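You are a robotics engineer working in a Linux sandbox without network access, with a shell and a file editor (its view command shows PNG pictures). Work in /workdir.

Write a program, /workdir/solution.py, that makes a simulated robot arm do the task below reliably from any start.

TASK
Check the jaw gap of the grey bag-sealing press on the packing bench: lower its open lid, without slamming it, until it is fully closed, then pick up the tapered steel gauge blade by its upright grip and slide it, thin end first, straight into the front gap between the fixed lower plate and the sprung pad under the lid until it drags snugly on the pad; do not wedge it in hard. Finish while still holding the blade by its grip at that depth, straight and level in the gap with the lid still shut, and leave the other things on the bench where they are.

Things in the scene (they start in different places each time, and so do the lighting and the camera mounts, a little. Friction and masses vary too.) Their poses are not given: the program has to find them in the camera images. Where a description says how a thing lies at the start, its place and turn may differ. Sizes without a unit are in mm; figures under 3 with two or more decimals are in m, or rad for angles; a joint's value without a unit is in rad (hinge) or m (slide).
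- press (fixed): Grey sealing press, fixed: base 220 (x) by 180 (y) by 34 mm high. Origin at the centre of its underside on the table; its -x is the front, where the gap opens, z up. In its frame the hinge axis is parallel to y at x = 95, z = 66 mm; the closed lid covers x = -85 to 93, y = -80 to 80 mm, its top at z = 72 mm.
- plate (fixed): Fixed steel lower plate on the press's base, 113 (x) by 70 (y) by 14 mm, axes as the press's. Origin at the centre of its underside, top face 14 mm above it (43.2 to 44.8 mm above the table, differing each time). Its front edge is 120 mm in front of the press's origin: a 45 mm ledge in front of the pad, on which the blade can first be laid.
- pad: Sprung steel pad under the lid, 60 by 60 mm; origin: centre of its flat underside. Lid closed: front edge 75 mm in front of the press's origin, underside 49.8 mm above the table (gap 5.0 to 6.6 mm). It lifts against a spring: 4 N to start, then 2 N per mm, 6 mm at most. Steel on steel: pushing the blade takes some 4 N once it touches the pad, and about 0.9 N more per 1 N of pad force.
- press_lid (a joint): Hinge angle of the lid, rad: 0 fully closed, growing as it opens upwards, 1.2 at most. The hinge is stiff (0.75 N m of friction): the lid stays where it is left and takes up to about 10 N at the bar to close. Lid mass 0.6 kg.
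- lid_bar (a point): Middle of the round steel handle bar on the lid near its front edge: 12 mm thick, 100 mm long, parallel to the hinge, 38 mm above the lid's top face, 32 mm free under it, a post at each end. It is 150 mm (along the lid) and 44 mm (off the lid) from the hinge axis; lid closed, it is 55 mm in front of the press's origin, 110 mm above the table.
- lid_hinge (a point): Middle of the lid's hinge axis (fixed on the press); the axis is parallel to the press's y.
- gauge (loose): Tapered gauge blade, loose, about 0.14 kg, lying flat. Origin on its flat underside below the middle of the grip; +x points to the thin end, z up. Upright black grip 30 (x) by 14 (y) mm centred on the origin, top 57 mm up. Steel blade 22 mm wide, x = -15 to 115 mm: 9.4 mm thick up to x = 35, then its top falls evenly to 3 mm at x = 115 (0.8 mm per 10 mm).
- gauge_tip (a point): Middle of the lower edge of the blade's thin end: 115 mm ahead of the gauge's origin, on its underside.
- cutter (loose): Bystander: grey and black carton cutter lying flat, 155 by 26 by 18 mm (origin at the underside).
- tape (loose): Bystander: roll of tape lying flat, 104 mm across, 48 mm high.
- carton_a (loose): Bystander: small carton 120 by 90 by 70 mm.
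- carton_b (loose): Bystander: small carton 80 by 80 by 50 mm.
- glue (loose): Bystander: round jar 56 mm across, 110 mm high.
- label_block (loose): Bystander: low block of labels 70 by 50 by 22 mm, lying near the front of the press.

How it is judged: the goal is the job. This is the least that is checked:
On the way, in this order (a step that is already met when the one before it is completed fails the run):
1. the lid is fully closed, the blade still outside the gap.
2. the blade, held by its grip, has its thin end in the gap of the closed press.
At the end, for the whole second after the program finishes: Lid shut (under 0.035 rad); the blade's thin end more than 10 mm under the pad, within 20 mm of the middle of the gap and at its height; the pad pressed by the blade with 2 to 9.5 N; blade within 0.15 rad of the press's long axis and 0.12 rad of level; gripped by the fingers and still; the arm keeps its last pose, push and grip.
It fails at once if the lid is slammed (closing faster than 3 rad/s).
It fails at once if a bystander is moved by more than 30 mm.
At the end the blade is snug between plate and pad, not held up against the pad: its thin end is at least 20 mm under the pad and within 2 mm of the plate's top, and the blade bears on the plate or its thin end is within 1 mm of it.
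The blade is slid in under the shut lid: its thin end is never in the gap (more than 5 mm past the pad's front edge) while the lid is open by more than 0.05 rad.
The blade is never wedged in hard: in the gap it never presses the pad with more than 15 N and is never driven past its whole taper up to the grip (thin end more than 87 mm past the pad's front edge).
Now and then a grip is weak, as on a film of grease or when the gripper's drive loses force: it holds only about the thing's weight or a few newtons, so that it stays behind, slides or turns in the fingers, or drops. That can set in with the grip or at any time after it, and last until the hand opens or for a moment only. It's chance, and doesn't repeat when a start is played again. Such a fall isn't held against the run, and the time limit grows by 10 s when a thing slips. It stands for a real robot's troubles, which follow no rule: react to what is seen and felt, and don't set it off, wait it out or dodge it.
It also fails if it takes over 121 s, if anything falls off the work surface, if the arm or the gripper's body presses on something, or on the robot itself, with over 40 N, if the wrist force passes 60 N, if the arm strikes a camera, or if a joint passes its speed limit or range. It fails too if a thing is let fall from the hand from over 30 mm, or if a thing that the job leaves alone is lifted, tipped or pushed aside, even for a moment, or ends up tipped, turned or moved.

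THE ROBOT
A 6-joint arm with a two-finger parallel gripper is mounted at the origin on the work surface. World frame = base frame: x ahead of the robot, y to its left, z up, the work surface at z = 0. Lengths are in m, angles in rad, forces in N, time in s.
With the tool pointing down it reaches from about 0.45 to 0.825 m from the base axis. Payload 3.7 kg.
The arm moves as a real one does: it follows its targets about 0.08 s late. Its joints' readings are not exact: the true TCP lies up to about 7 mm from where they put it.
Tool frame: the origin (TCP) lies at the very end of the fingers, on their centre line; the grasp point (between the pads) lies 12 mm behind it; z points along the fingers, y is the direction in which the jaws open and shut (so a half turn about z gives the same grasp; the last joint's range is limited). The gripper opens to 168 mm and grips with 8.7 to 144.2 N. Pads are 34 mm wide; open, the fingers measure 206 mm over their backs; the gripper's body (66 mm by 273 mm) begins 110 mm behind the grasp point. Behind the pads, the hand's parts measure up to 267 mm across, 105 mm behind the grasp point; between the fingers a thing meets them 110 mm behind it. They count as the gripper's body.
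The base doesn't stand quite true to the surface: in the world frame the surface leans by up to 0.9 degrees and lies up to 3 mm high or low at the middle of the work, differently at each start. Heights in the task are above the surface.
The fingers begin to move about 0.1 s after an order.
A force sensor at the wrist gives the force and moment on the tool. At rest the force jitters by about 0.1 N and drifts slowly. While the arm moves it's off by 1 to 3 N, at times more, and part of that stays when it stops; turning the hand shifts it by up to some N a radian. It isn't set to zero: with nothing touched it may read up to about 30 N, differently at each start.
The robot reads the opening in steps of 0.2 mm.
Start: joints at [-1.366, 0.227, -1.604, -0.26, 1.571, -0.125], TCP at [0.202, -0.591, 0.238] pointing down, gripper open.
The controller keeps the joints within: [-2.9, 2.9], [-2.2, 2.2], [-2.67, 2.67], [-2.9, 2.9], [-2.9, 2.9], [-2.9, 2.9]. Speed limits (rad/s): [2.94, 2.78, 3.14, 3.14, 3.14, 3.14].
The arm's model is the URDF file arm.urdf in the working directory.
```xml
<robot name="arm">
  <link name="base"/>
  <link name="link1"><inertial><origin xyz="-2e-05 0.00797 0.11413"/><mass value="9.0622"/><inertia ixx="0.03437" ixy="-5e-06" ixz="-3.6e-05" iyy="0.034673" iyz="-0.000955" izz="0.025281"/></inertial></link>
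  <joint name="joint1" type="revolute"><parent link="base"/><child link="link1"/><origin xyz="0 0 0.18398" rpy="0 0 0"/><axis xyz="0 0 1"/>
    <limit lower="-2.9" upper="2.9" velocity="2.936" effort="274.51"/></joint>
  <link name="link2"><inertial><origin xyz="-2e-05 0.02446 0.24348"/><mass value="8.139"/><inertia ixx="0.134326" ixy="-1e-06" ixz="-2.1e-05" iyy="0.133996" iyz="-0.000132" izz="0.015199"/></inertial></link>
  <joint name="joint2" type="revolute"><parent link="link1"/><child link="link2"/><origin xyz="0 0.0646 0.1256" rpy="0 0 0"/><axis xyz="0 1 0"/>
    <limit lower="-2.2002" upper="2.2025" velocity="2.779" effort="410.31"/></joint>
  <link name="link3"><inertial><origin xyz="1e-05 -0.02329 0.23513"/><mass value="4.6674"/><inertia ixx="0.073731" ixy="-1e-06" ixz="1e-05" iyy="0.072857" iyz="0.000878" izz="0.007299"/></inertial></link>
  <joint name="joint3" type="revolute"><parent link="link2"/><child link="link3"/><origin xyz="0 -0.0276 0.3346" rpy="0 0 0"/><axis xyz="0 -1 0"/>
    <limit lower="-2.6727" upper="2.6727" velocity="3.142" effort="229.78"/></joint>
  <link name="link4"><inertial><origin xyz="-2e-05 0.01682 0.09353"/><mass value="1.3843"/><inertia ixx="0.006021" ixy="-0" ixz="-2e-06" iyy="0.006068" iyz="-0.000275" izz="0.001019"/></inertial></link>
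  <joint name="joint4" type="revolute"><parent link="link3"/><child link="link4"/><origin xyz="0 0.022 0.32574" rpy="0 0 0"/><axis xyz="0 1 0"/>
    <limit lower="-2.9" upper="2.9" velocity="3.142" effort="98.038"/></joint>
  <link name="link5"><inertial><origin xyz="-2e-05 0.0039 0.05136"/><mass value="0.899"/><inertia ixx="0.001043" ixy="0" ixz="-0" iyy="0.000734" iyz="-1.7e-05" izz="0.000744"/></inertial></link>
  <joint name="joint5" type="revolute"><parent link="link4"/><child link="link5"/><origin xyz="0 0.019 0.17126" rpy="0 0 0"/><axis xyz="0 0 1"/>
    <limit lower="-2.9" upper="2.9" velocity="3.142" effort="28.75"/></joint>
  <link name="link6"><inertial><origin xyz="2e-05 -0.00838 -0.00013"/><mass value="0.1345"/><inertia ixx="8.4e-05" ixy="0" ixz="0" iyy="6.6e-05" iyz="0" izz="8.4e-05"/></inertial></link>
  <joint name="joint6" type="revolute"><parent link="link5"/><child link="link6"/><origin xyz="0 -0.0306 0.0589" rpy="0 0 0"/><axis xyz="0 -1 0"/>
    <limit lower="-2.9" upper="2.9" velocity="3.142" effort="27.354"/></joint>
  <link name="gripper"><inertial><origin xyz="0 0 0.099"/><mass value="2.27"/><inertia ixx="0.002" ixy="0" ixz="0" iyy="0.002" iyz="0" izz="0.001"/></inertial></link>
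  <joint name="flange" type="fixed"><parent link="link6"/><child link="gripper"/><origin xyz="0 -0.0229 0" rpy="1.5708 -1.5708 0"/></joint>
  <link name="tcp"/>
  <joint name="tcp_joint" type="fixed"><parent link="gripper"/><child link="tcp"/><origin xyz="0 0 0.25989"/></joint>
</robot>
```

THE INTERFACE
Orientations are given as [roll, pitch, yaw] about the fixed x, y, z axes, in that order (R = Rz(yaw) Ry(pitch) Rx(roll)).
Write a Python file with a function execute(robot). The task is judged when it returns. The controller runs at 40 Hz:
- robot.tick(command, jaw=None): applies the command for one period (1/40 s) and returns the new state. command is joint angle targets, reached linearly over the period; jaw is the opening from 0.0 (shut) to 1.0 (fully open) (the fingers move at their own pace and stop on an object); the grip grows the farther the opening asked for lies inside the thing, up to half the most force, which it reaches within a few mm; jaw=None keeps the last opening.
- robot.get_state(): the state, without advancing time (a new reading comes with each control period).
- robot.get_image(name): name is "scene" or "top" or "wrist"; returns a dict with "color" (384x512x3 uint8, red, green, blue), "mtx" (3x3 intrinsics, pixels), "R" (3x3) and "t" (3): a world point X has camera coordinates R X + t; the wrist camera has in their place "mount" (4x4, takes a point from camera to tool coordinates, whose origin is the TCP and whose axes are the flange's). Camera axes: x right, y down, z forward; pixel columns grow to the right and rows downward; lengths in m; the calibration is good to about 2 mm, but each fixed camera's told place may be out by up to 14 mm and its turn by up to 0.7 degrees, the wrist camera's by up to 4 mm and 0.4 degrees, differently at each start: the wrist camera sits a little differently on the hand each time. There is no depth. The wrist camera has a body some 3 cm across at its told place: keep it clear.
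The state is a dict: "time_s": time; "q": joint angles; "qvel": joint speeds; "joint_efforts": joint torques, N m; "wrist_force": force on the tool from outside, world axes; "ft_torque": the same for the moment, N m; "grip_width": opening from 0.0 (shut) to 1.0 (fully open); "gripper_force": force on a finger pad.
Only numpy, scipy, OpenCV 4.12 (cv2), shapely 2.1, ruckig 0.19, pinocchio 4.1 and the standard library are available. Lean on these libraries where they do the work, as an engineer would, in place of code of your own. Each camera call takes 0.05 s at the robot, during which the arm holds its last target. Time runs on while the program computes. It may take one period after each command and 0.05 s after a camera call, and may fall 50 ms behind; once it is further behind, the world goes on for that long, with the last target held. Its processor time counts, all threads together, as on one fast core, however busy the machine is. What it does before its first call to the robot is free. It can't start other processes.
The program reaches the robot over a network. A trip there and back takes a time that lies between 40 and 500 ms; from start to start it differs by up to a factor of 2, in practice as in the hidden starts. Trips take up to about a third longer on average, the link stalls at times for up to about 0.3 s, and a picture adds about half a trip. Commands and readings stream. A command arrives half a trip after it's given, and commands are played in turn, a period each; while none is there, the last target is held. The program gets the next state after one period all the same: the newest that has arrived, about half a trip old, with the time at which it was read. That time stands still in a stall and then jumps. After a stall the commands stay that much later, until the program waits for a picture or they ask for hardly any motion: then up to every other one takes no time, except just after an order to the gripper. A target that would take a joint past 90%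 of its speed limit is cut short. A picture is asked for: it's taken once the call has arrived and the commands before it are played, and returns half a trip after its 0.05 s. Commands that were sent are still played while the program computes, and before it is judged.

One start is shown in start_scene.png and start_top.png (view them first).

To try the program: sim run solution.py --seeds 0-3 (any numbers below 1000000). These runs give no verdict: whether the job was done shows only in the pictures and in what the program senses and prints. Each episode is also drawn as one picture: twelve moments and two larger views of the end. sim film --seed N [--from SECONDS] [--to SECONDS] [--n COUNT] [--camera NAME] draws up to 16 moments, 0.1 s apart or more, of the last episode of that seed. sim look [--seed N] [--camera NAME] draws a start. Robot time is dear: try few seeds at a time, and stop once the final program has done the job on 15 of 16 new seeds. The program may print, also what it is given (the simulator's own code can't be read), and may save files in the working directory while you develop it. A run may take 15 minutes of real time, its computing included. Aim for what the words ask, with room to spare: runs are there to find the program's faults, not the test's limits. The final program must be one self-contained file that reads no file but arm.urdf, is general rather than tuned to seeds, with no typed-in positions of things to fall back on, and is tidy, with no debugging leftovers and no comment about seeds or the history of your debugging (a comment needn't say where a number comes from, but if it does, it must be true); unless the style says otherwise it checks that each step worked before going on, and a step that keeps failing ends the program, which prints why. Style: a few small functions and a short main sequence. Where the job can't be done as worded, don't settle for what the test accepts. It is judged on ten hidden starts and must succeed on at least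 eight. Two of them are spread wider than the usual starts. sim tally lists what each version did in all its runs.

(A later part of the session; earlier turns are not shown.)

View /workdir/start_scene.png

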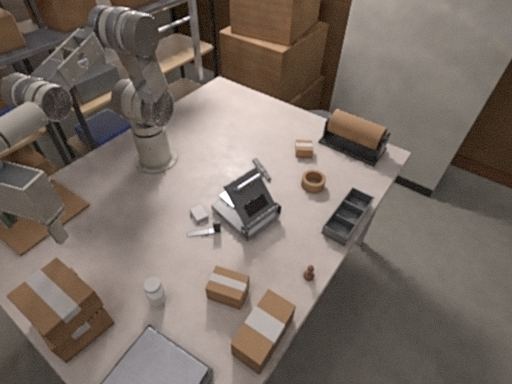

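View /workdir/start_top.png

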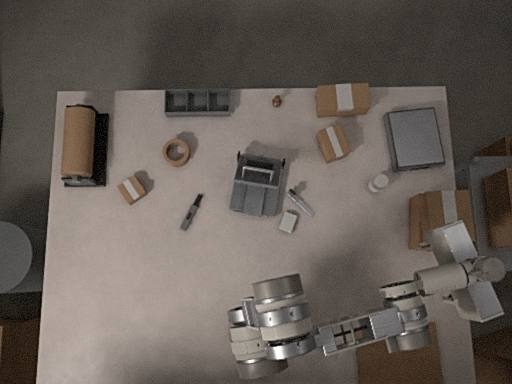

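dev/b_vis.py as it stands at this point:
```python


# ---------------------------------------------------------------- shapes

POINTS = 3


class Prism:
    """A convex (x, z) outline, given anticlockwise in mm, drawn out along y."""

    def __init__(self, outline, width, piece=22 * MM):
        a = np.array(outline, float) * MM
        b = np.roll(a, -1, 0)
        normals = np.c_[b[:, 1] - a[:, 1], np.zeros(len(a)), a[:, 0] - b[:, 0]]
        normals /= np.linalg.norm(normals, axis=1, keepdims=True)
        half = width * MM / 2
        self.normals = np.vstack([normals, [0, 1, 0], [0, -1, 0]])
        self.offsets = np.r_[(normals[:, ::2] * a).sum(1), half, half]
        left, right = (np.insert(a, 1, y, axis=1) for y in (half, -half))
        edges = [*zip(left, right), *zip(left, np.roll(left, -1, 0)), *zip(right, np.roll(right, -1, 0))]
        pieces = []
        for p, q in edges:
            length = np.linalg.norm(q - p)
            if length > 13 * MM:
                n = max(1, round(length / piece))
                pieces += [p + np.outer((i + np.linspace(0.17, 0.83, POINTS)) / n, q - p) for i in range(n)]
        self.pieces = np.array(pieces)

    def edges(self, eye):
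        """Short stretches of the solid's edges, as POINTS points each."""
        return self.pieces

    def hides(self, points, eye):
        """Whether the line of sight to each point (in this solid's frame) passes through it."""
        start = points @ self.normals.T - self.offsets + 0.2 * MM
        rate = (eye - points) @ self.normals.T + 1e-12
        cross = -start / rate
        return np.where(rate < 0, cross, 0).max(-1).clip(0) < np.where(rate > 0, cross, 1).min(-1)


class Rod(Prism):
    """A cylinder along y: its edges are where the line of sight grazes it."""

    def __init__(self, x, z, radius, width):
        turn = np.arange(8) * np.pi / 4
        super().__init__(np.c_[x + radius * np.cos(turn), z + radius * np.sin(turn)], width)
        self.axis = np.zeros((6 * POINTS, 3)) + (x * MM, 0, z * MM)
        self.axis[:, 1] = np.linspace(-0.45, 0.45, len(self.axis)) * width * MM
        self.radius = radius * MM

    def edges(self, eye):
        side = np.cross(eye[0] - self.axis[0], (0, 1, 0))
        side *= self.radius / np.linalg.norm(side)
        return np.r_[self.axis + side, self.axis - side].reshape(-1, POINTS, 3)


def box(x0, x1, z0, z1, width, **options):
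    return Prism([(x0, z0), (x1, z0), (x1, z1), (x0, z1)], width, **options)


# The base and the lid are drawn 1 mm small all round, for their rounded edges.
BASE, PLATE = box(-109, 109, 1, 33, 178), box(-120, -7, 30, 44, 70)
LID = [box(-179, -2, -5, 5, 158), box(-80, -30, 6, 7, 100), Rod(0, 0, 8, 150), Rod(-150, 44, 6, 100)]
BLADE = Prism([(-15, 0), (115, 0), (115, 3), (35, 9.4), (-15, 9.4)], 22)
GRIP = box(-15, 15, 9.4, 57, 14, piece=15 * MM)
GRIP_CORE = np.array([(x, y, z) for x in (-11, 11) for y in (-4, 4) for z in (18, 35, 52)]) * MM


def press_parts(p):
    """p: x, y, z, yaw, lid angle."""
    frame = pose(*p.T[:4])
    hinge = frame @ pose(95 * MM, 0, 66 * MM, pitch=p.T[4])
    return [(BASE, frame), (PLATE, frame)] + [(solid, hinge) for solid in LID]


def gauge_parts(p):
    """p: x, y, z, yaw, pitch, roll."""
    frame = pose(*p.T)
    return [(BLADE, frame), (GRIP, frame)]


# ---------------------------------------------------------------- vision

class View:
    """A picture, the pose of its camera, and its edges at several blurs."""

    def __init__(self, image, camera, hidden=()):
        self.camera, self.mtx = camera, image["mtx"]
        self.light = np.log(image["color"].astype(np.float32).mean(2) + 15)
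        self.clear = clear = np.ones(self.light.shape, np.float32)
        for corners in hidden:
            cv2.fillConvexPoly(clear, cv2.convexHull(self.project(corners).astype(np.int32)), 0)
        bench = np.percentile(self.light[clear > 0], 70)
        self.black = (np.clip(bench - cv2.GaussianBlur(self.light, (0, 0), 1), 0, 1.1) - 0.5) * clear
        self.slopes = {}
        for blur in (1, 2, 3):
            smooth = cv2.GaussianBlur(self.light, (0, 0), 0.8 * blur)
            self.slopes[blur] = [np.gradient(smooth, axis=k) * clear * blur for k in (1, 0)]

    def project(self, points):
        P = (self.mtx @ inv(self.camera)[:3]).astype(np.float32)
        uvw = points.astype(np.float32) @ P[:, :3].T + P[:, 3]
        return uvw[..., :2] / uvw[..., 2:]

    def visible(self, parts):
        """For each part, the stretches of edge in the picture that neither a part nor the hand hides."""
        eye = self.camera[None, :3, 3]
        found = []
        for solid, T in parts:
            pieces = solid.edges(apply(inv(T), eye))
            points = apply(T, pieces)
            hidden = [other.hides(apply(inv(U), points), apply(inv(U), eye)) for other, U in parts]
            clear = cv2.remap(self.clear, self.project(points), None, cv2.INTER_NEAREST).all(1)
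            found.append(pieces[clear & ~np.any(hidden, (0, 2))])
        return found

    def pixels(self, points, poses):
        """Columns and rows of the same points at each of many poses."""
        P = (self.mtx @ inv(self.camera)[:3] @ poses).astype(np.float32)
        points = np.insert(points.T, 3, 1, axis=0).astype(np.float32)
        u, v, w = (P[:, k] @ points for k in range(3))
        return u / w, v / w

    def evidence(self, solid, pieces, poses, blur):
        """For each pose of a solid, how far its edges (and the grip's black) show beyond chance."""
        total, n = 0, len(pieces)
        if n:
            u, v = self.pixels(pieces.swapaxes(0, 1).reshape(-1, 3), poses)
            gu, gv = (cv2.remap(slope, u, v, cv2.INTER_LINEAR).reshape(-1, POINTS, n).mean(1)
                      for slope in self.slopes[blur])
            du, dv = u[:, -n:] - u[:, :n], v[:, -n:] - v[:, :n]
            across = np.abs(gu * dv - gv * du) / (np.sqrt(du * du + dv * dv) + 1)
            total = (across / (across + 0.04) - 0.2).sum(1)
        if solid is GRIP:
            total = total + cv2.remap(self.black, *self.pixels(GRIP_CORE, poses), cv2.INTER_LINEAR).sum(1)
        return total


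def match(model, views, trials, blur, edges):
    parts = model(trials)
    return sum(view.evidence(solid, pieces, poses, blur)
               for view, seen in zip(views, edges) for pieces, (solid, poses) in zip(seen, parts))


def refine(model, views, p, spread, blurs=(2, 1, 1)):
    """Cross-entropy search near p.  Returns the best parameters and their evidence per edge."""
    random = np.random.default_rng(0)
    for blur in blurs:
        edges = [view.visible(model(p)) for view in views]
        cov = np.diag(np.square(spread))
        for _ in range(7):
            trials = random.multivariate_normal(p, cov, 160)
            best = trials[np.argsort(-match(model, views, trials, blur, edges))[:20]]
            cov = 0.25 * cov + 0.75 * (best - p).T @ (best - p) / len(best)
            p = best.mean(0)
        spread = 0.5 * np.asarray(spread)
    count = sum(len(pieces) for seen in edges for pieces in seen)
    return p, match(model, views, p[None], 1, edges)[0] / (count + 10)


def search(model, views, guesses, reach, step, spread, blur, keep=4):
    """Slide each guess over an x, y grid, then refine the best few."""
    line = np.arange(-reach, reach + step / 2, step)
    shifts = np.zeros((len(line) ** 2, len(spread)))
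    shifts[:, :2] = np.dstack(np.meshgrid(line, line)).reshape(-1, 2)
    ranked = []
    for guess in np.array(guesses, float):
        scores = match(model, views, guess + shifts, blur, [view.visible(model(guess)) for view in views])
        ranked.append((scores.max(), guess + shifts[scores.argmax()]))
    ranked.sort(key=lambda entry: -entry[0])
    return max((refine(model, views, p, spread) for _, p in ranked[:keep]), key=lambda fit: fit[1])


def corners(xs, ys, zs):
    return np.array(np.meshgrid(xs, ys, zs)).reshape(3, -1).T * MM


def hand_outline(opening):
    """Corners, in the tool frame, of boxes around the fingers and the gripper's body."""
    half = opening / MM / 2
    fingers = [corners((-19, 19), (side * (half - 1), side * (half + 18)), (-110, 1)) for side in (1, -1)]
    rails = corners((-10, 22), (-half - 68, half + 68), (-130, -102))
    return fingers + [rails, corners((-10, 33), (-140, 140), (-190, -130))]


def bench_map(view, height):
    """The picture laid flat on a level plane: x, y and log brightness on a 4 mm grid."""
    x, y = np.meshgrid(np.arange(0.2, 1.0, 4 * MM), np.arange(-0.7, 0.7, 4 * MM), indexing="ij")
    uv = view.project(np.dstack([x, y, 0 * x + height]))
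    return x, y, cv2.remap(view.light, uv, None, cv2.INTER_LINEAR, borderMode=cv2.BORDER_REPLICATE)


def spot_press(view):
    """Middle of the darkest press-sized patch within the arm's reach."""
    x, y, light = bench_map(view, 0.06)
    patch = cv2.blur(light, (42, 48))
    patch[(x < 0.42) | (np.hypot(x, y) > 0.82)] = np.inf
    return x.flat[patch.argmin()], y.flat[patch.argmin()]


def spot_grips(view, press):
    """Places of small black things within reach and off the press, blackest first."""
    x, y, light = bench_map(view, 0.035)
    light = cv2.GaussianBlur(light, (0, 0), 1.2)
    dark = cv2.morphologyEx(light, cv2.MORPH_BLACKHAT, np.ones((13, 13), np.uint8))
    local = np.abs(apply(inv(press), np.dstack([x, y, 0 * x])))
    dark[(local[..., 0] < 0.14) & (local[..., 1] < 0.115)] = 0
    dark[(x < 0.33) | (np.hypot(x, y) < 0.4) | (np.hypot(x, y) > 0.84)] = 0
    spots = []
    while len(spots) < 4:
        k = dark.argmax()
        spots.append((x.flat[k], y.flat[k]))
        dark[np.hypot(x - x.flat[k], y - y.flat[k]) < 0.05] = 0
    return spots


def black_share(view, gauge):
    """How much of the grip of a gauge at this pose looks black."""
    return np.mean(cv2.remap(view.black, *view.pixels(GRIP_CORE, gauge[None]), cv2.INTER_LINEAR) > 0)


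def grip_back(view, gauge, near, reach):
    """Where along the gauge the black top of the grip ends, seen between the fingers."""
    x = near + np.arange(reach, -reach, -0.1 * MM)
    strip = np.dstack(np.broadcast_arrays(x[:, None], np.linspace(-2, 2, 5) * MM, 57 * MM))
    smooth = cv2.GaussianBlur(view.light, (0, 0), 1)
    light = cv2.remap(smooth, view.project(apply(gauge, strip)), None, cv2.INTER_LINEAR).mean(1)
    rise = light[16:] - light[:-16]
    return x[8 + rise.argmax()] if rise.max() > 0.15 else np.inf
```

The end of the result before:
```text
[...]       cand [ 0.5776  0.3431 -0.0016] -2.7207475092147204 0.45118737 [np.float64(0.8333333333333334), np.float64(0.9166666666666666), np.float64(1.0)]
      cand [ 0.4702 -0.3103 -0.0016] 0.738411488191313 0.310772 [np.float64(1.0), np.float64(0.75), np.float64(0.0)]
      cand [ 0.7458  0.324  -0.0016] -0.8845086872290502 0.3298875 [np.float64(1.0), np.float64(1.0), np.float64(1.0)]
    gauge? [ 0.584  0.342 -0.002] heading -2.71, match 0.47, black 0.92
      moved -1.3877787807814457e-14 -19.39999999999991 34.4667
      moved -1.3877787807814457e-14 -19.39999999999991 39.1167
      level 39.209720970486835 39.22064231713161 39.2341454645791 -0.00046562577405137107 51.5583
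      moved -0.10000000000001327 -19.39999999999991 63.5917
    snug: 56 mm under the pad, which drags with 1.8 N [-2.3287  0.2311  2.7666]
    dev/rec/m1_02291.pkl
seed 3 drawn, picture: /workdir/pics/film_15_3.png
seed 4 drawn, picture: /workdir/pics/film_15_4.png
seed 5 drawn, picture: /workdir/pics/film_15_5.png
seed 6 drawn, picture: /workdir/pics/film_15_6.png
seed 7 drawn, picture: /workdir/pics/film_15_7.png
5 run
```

```bash
cd /workdir; cat >> dev/an.py <<'E'
def slide(R):
    a=[a for a,b in R['marks'] if b=='slide'][-1];L=R['log'][a:];press=R['press']
    G=np.array([inv(press)@fk(s['q'])@inv(R['tool']) for _,_,s in L]);tip=apply(G,np.array([[.115,0,0]]))[:,0]*1e3
    F=np.array([s['wrist_force'] for _,_,s in L])@press[:3,:3];M=np.array([s['ft_torque'] for _,_,s in L])@press[:3,:3]
    k=np.argmax(tip[:,0]>tip[0,0]+1)-10;F=F-F[k-8:k].mean(0);M=M-M[k-8:k].mean(0)
    return tip[:,0]+75,tip[:,2],F,M
E
python3 -c "
exec(open('dev/an.py').read())
P=[]
for n in ('04530','02291'):
  R=load(f'dev/rec/m1_{n}.pkl');d,z,F,M=slide(R);P+=[('z',d,z),('F',d,F),('My/.28',d,M[:,1]/.28)]
  print([(a*DT,b) for a,b in R['marks']])
plot(P)
R=load('dev/rec/m1_04530.pkl');m={b:a for a,b in R['marks'][::-1]};trace(R,m['taken']-60,m['recover']+200,'dev/m3.png');strip(R,range(4,13))
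"
for s in 8 9 10 11 12 13 14 15 16 17 18 19 20 21 22 23 24 25 26 27 28 29 30 31; do sim look --seed $s --camera top >/dev/null; done; ls pics
```

View /workdir/dev/m.png

View /workdir/dev/m3.png

View /workdir/dev/m2.png

```text
[(5.2250000000000005, 'lid'), (25.85, 'taken'), (26.925, 'recover'), (38.7, 'taken'), (43.875, 'ledge'), (58.075, 'slide')]
[(5.075, 'lid'), (26.950000000000003, 'taken'), (33.525, 'ledge'), (46.050000000000004, 'slide')]
film_10_0.png
film_10_1.png
film_10_2.png
film_15_3.png
film_15_4.png
film_15_5.png
film_15_6.png
film_15_7.png
film_4_0.png
film_4_1.png
film_4_2.png
film_7_0.png
film_7_1.png
film_7_2.png
look_1.png
look_10.png
look_11.png
look_12.png
look_13.png
look_14.png
look_15.png
look_16.png
look_17.png
look_18.png
look_19.png
look_2.png
look_20.png
look_21.png
look_22.png
look_23.png
look_24.png
look_25.png
look_26.png
look_27.png
look_28.png
look_29.png
look_3.png
look_30.png
look_31.png
look_32.png
look_33.png
look_34.png
look_4.png
look_5.png
look_6.png
look_7.png
look_8.png
look_9.png
```

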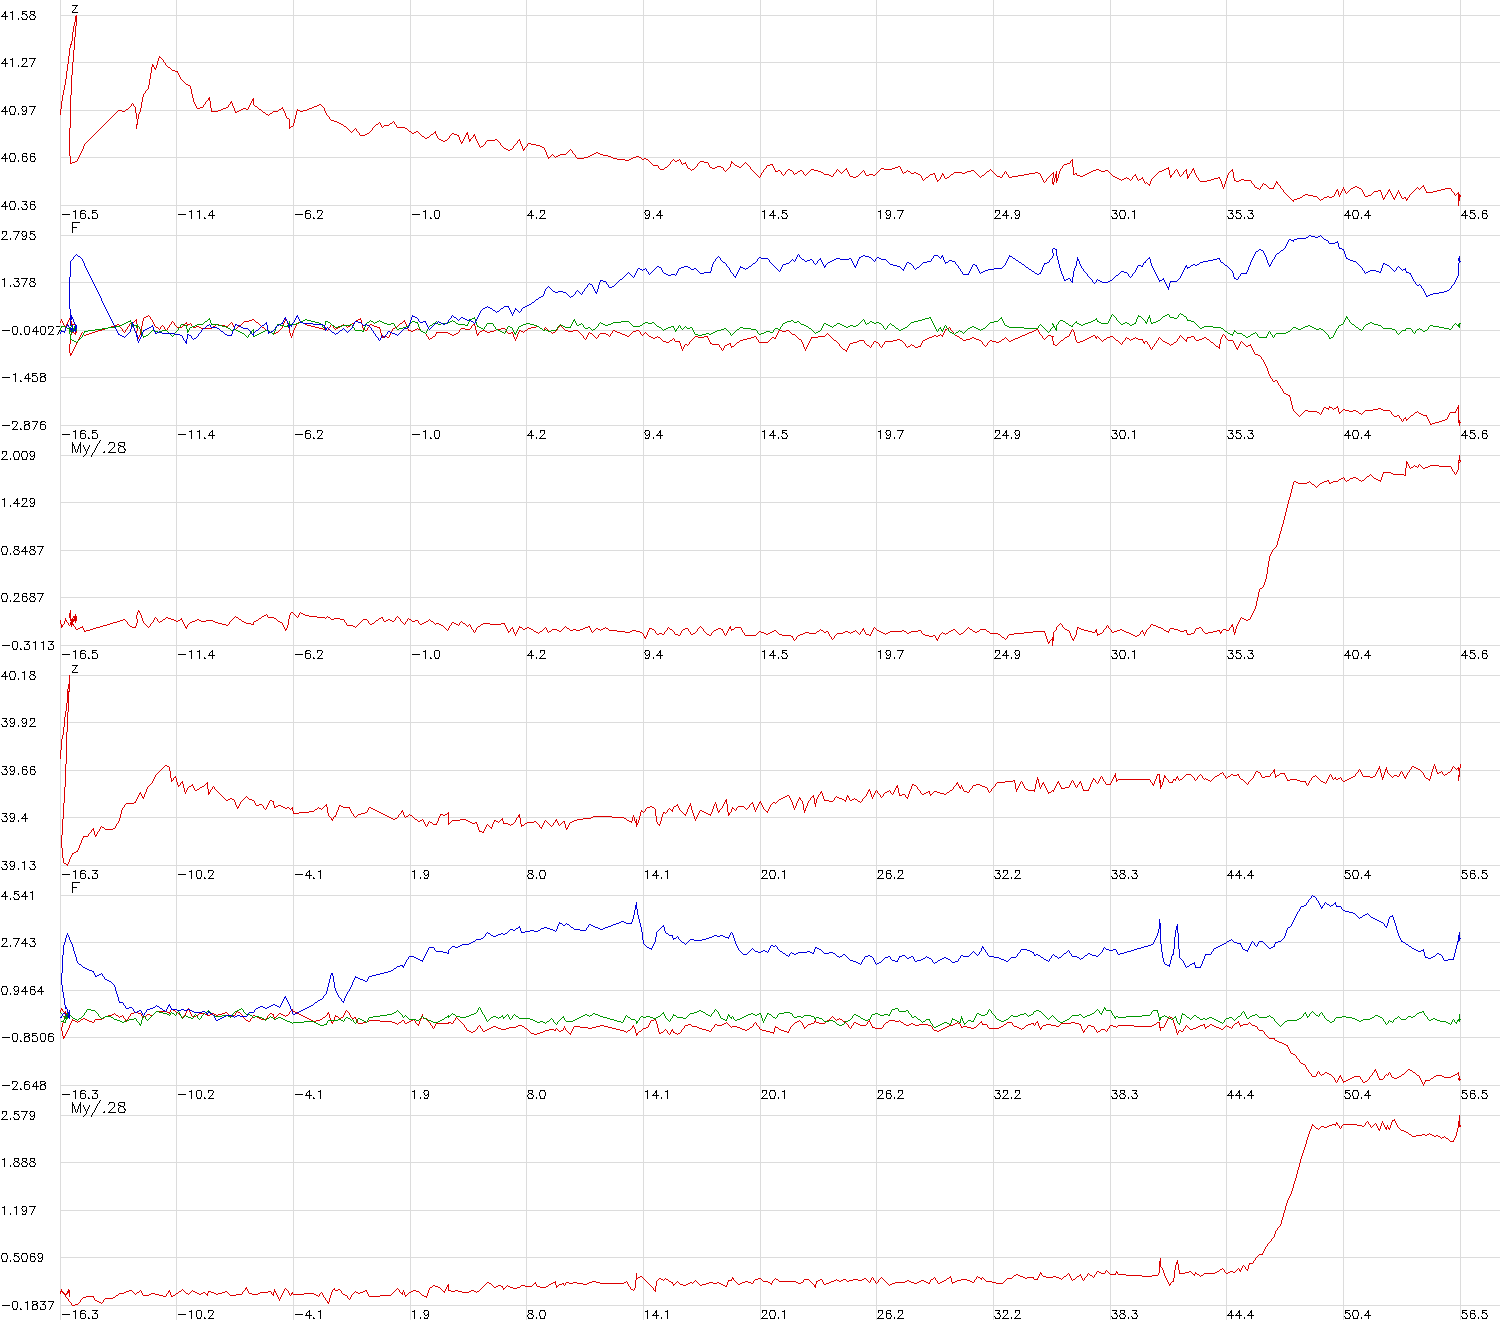

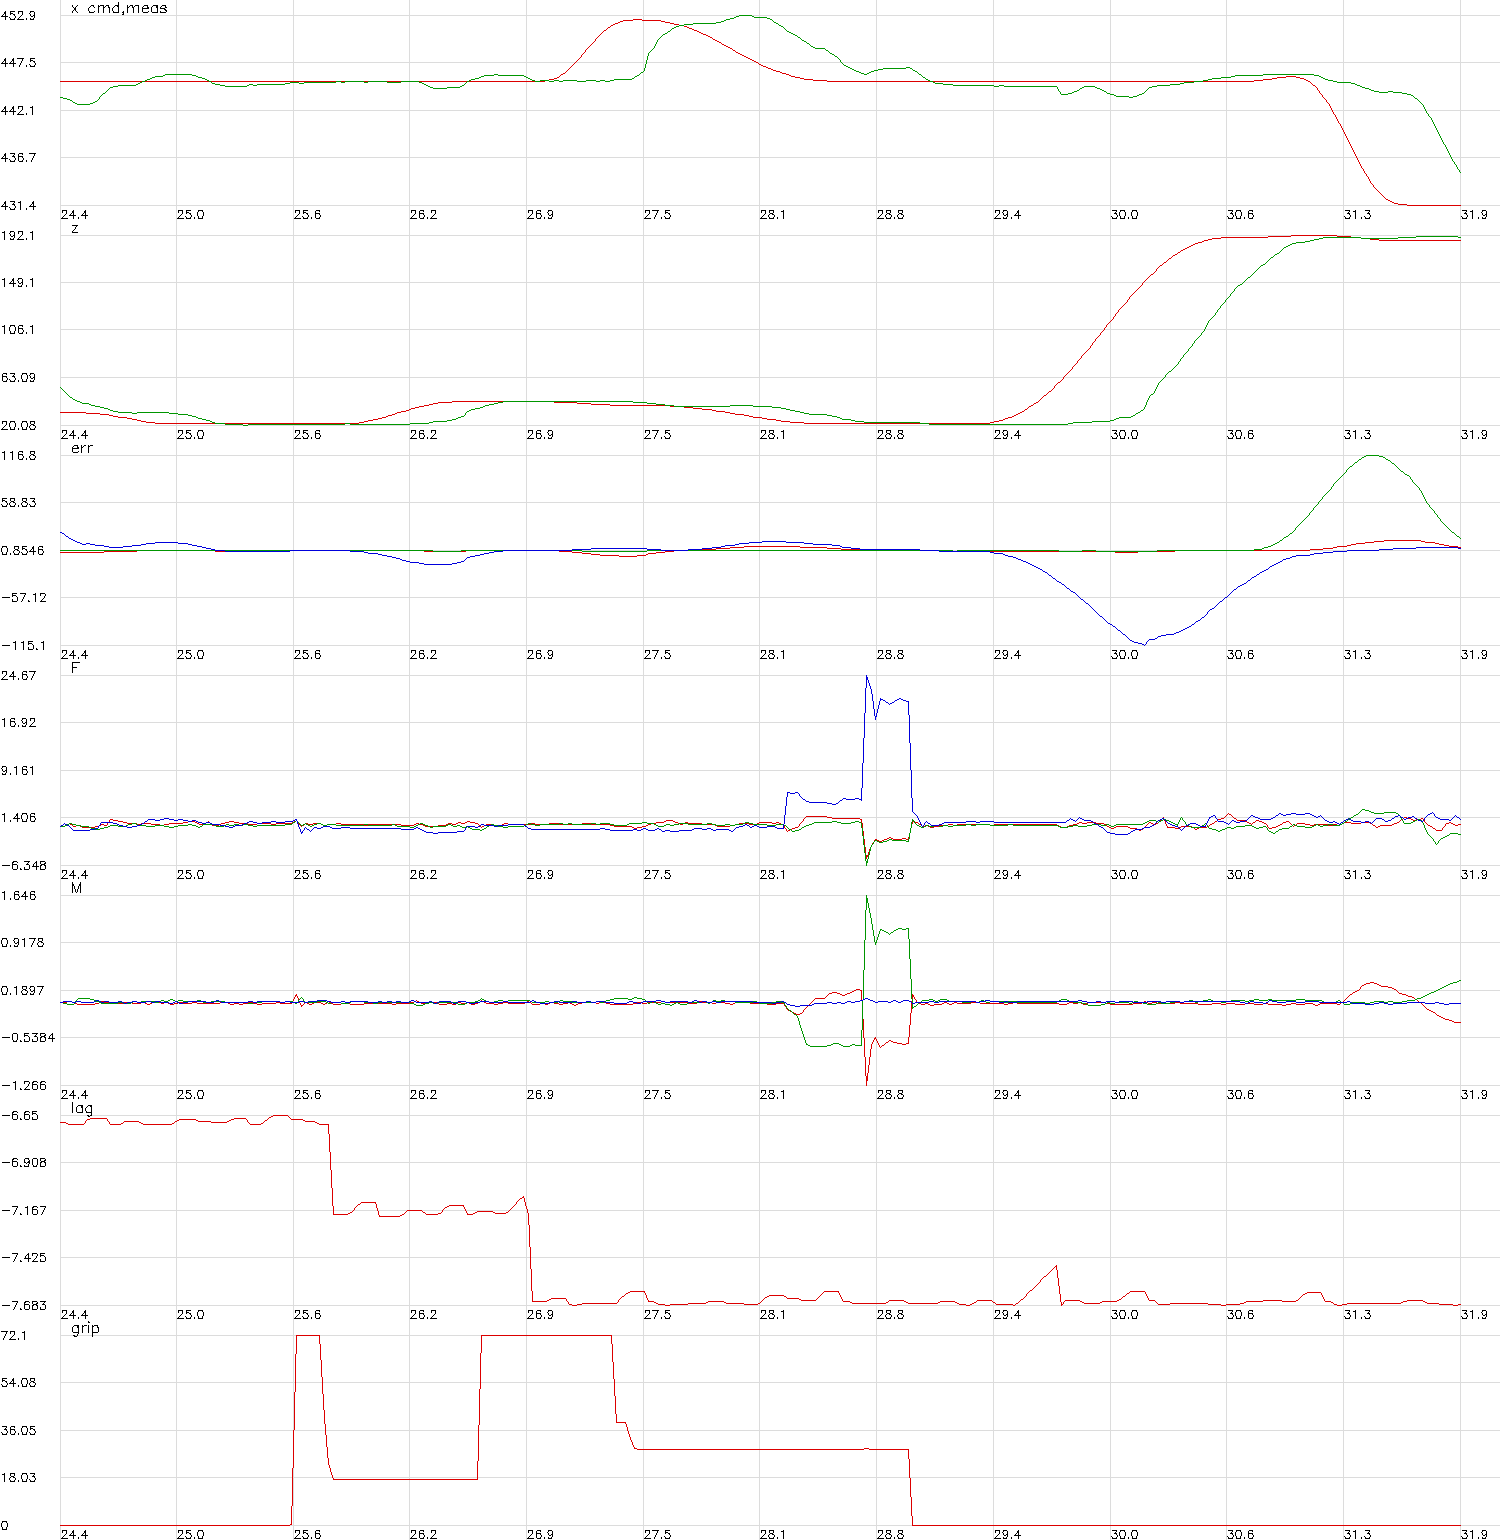

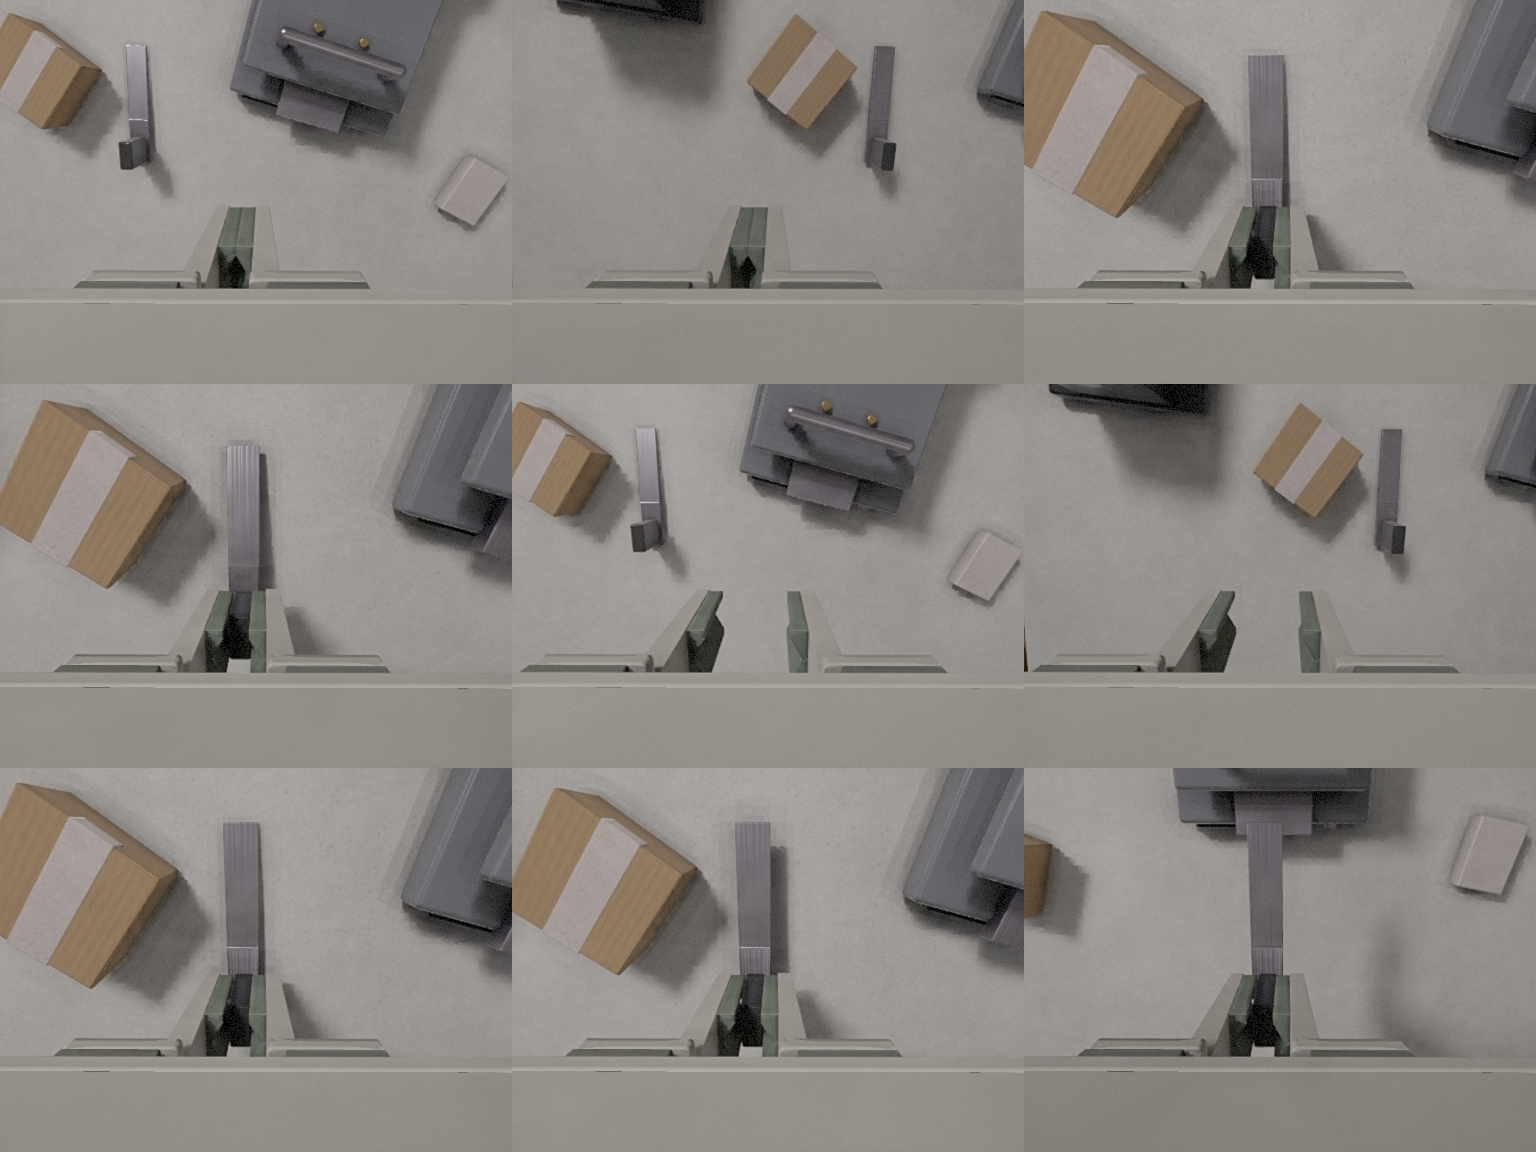

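```bash
cd /workdir; python3 - <<'E'
s=open('dev/b_vis.py').read()
a=s.index("def spot_press");b=s.index("def spot_grips")
s=s[:a]+'''def spot_press(view):
    """Middle of the press-sized dark patch that stands out most from bare bench all around it."""
    x, y, light = bench_map(view, 0.06)
    bench = cv2.morphologyEx(cv2.GaussianBlur(light, (0, 0), 2), cv2.MORPH_CLOSE, np.ones((85, 85), np.uint8))
    patch = cv2.blur(np.minimum(bench - light, 0.8), (42, 48))
    patch[(x < 0.42) | (np.abs(y) > 0.42) | (np.hypot(x, y) > 0.8)] = 0
    return x.flat[patch.argmax()], y.flat[patch.argmax()]


'''+s[b:]
s=s.replace("that stands out most from bare bench all around it","that stands out most from the bench in front of the arm")
open('dev/b_vis.py','w').write(s)
E
python3 -c "
exec(open('dev/an.py').read())
R=load('dev/rec/m1_04530.pkl');c=R['views'][0][1];L=[]
for i in list(range(1,9))+list(range(11,35)):
  im=dict(R['ims'][0],color=cv2.imread(f'pics/look_{i}.png')[...,::-1]);v=View(im,c);x,y=spot_press(v)
  o=(255*(im['color'][...,::-1]/255.)**.8).astype(np.uint8).copy();cv2.circle(o,tuple(v.project(np.array([x,y,.06])).astype(int)),4,(0,0,255),-1)
  for k,(a,b) in enumerate(spot_grips(v,pose(x,y))): cv2.circle(o,tuple(v.project(np.array([a,b,.035])).astype(int)),8,[(0,200,0),(255,0,0),(0,200,200),(200,0,200)][k],1)
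  L.append(o[80:290,70:450])
sheet(L,4)
"
```

View /workdir/dev/m.png

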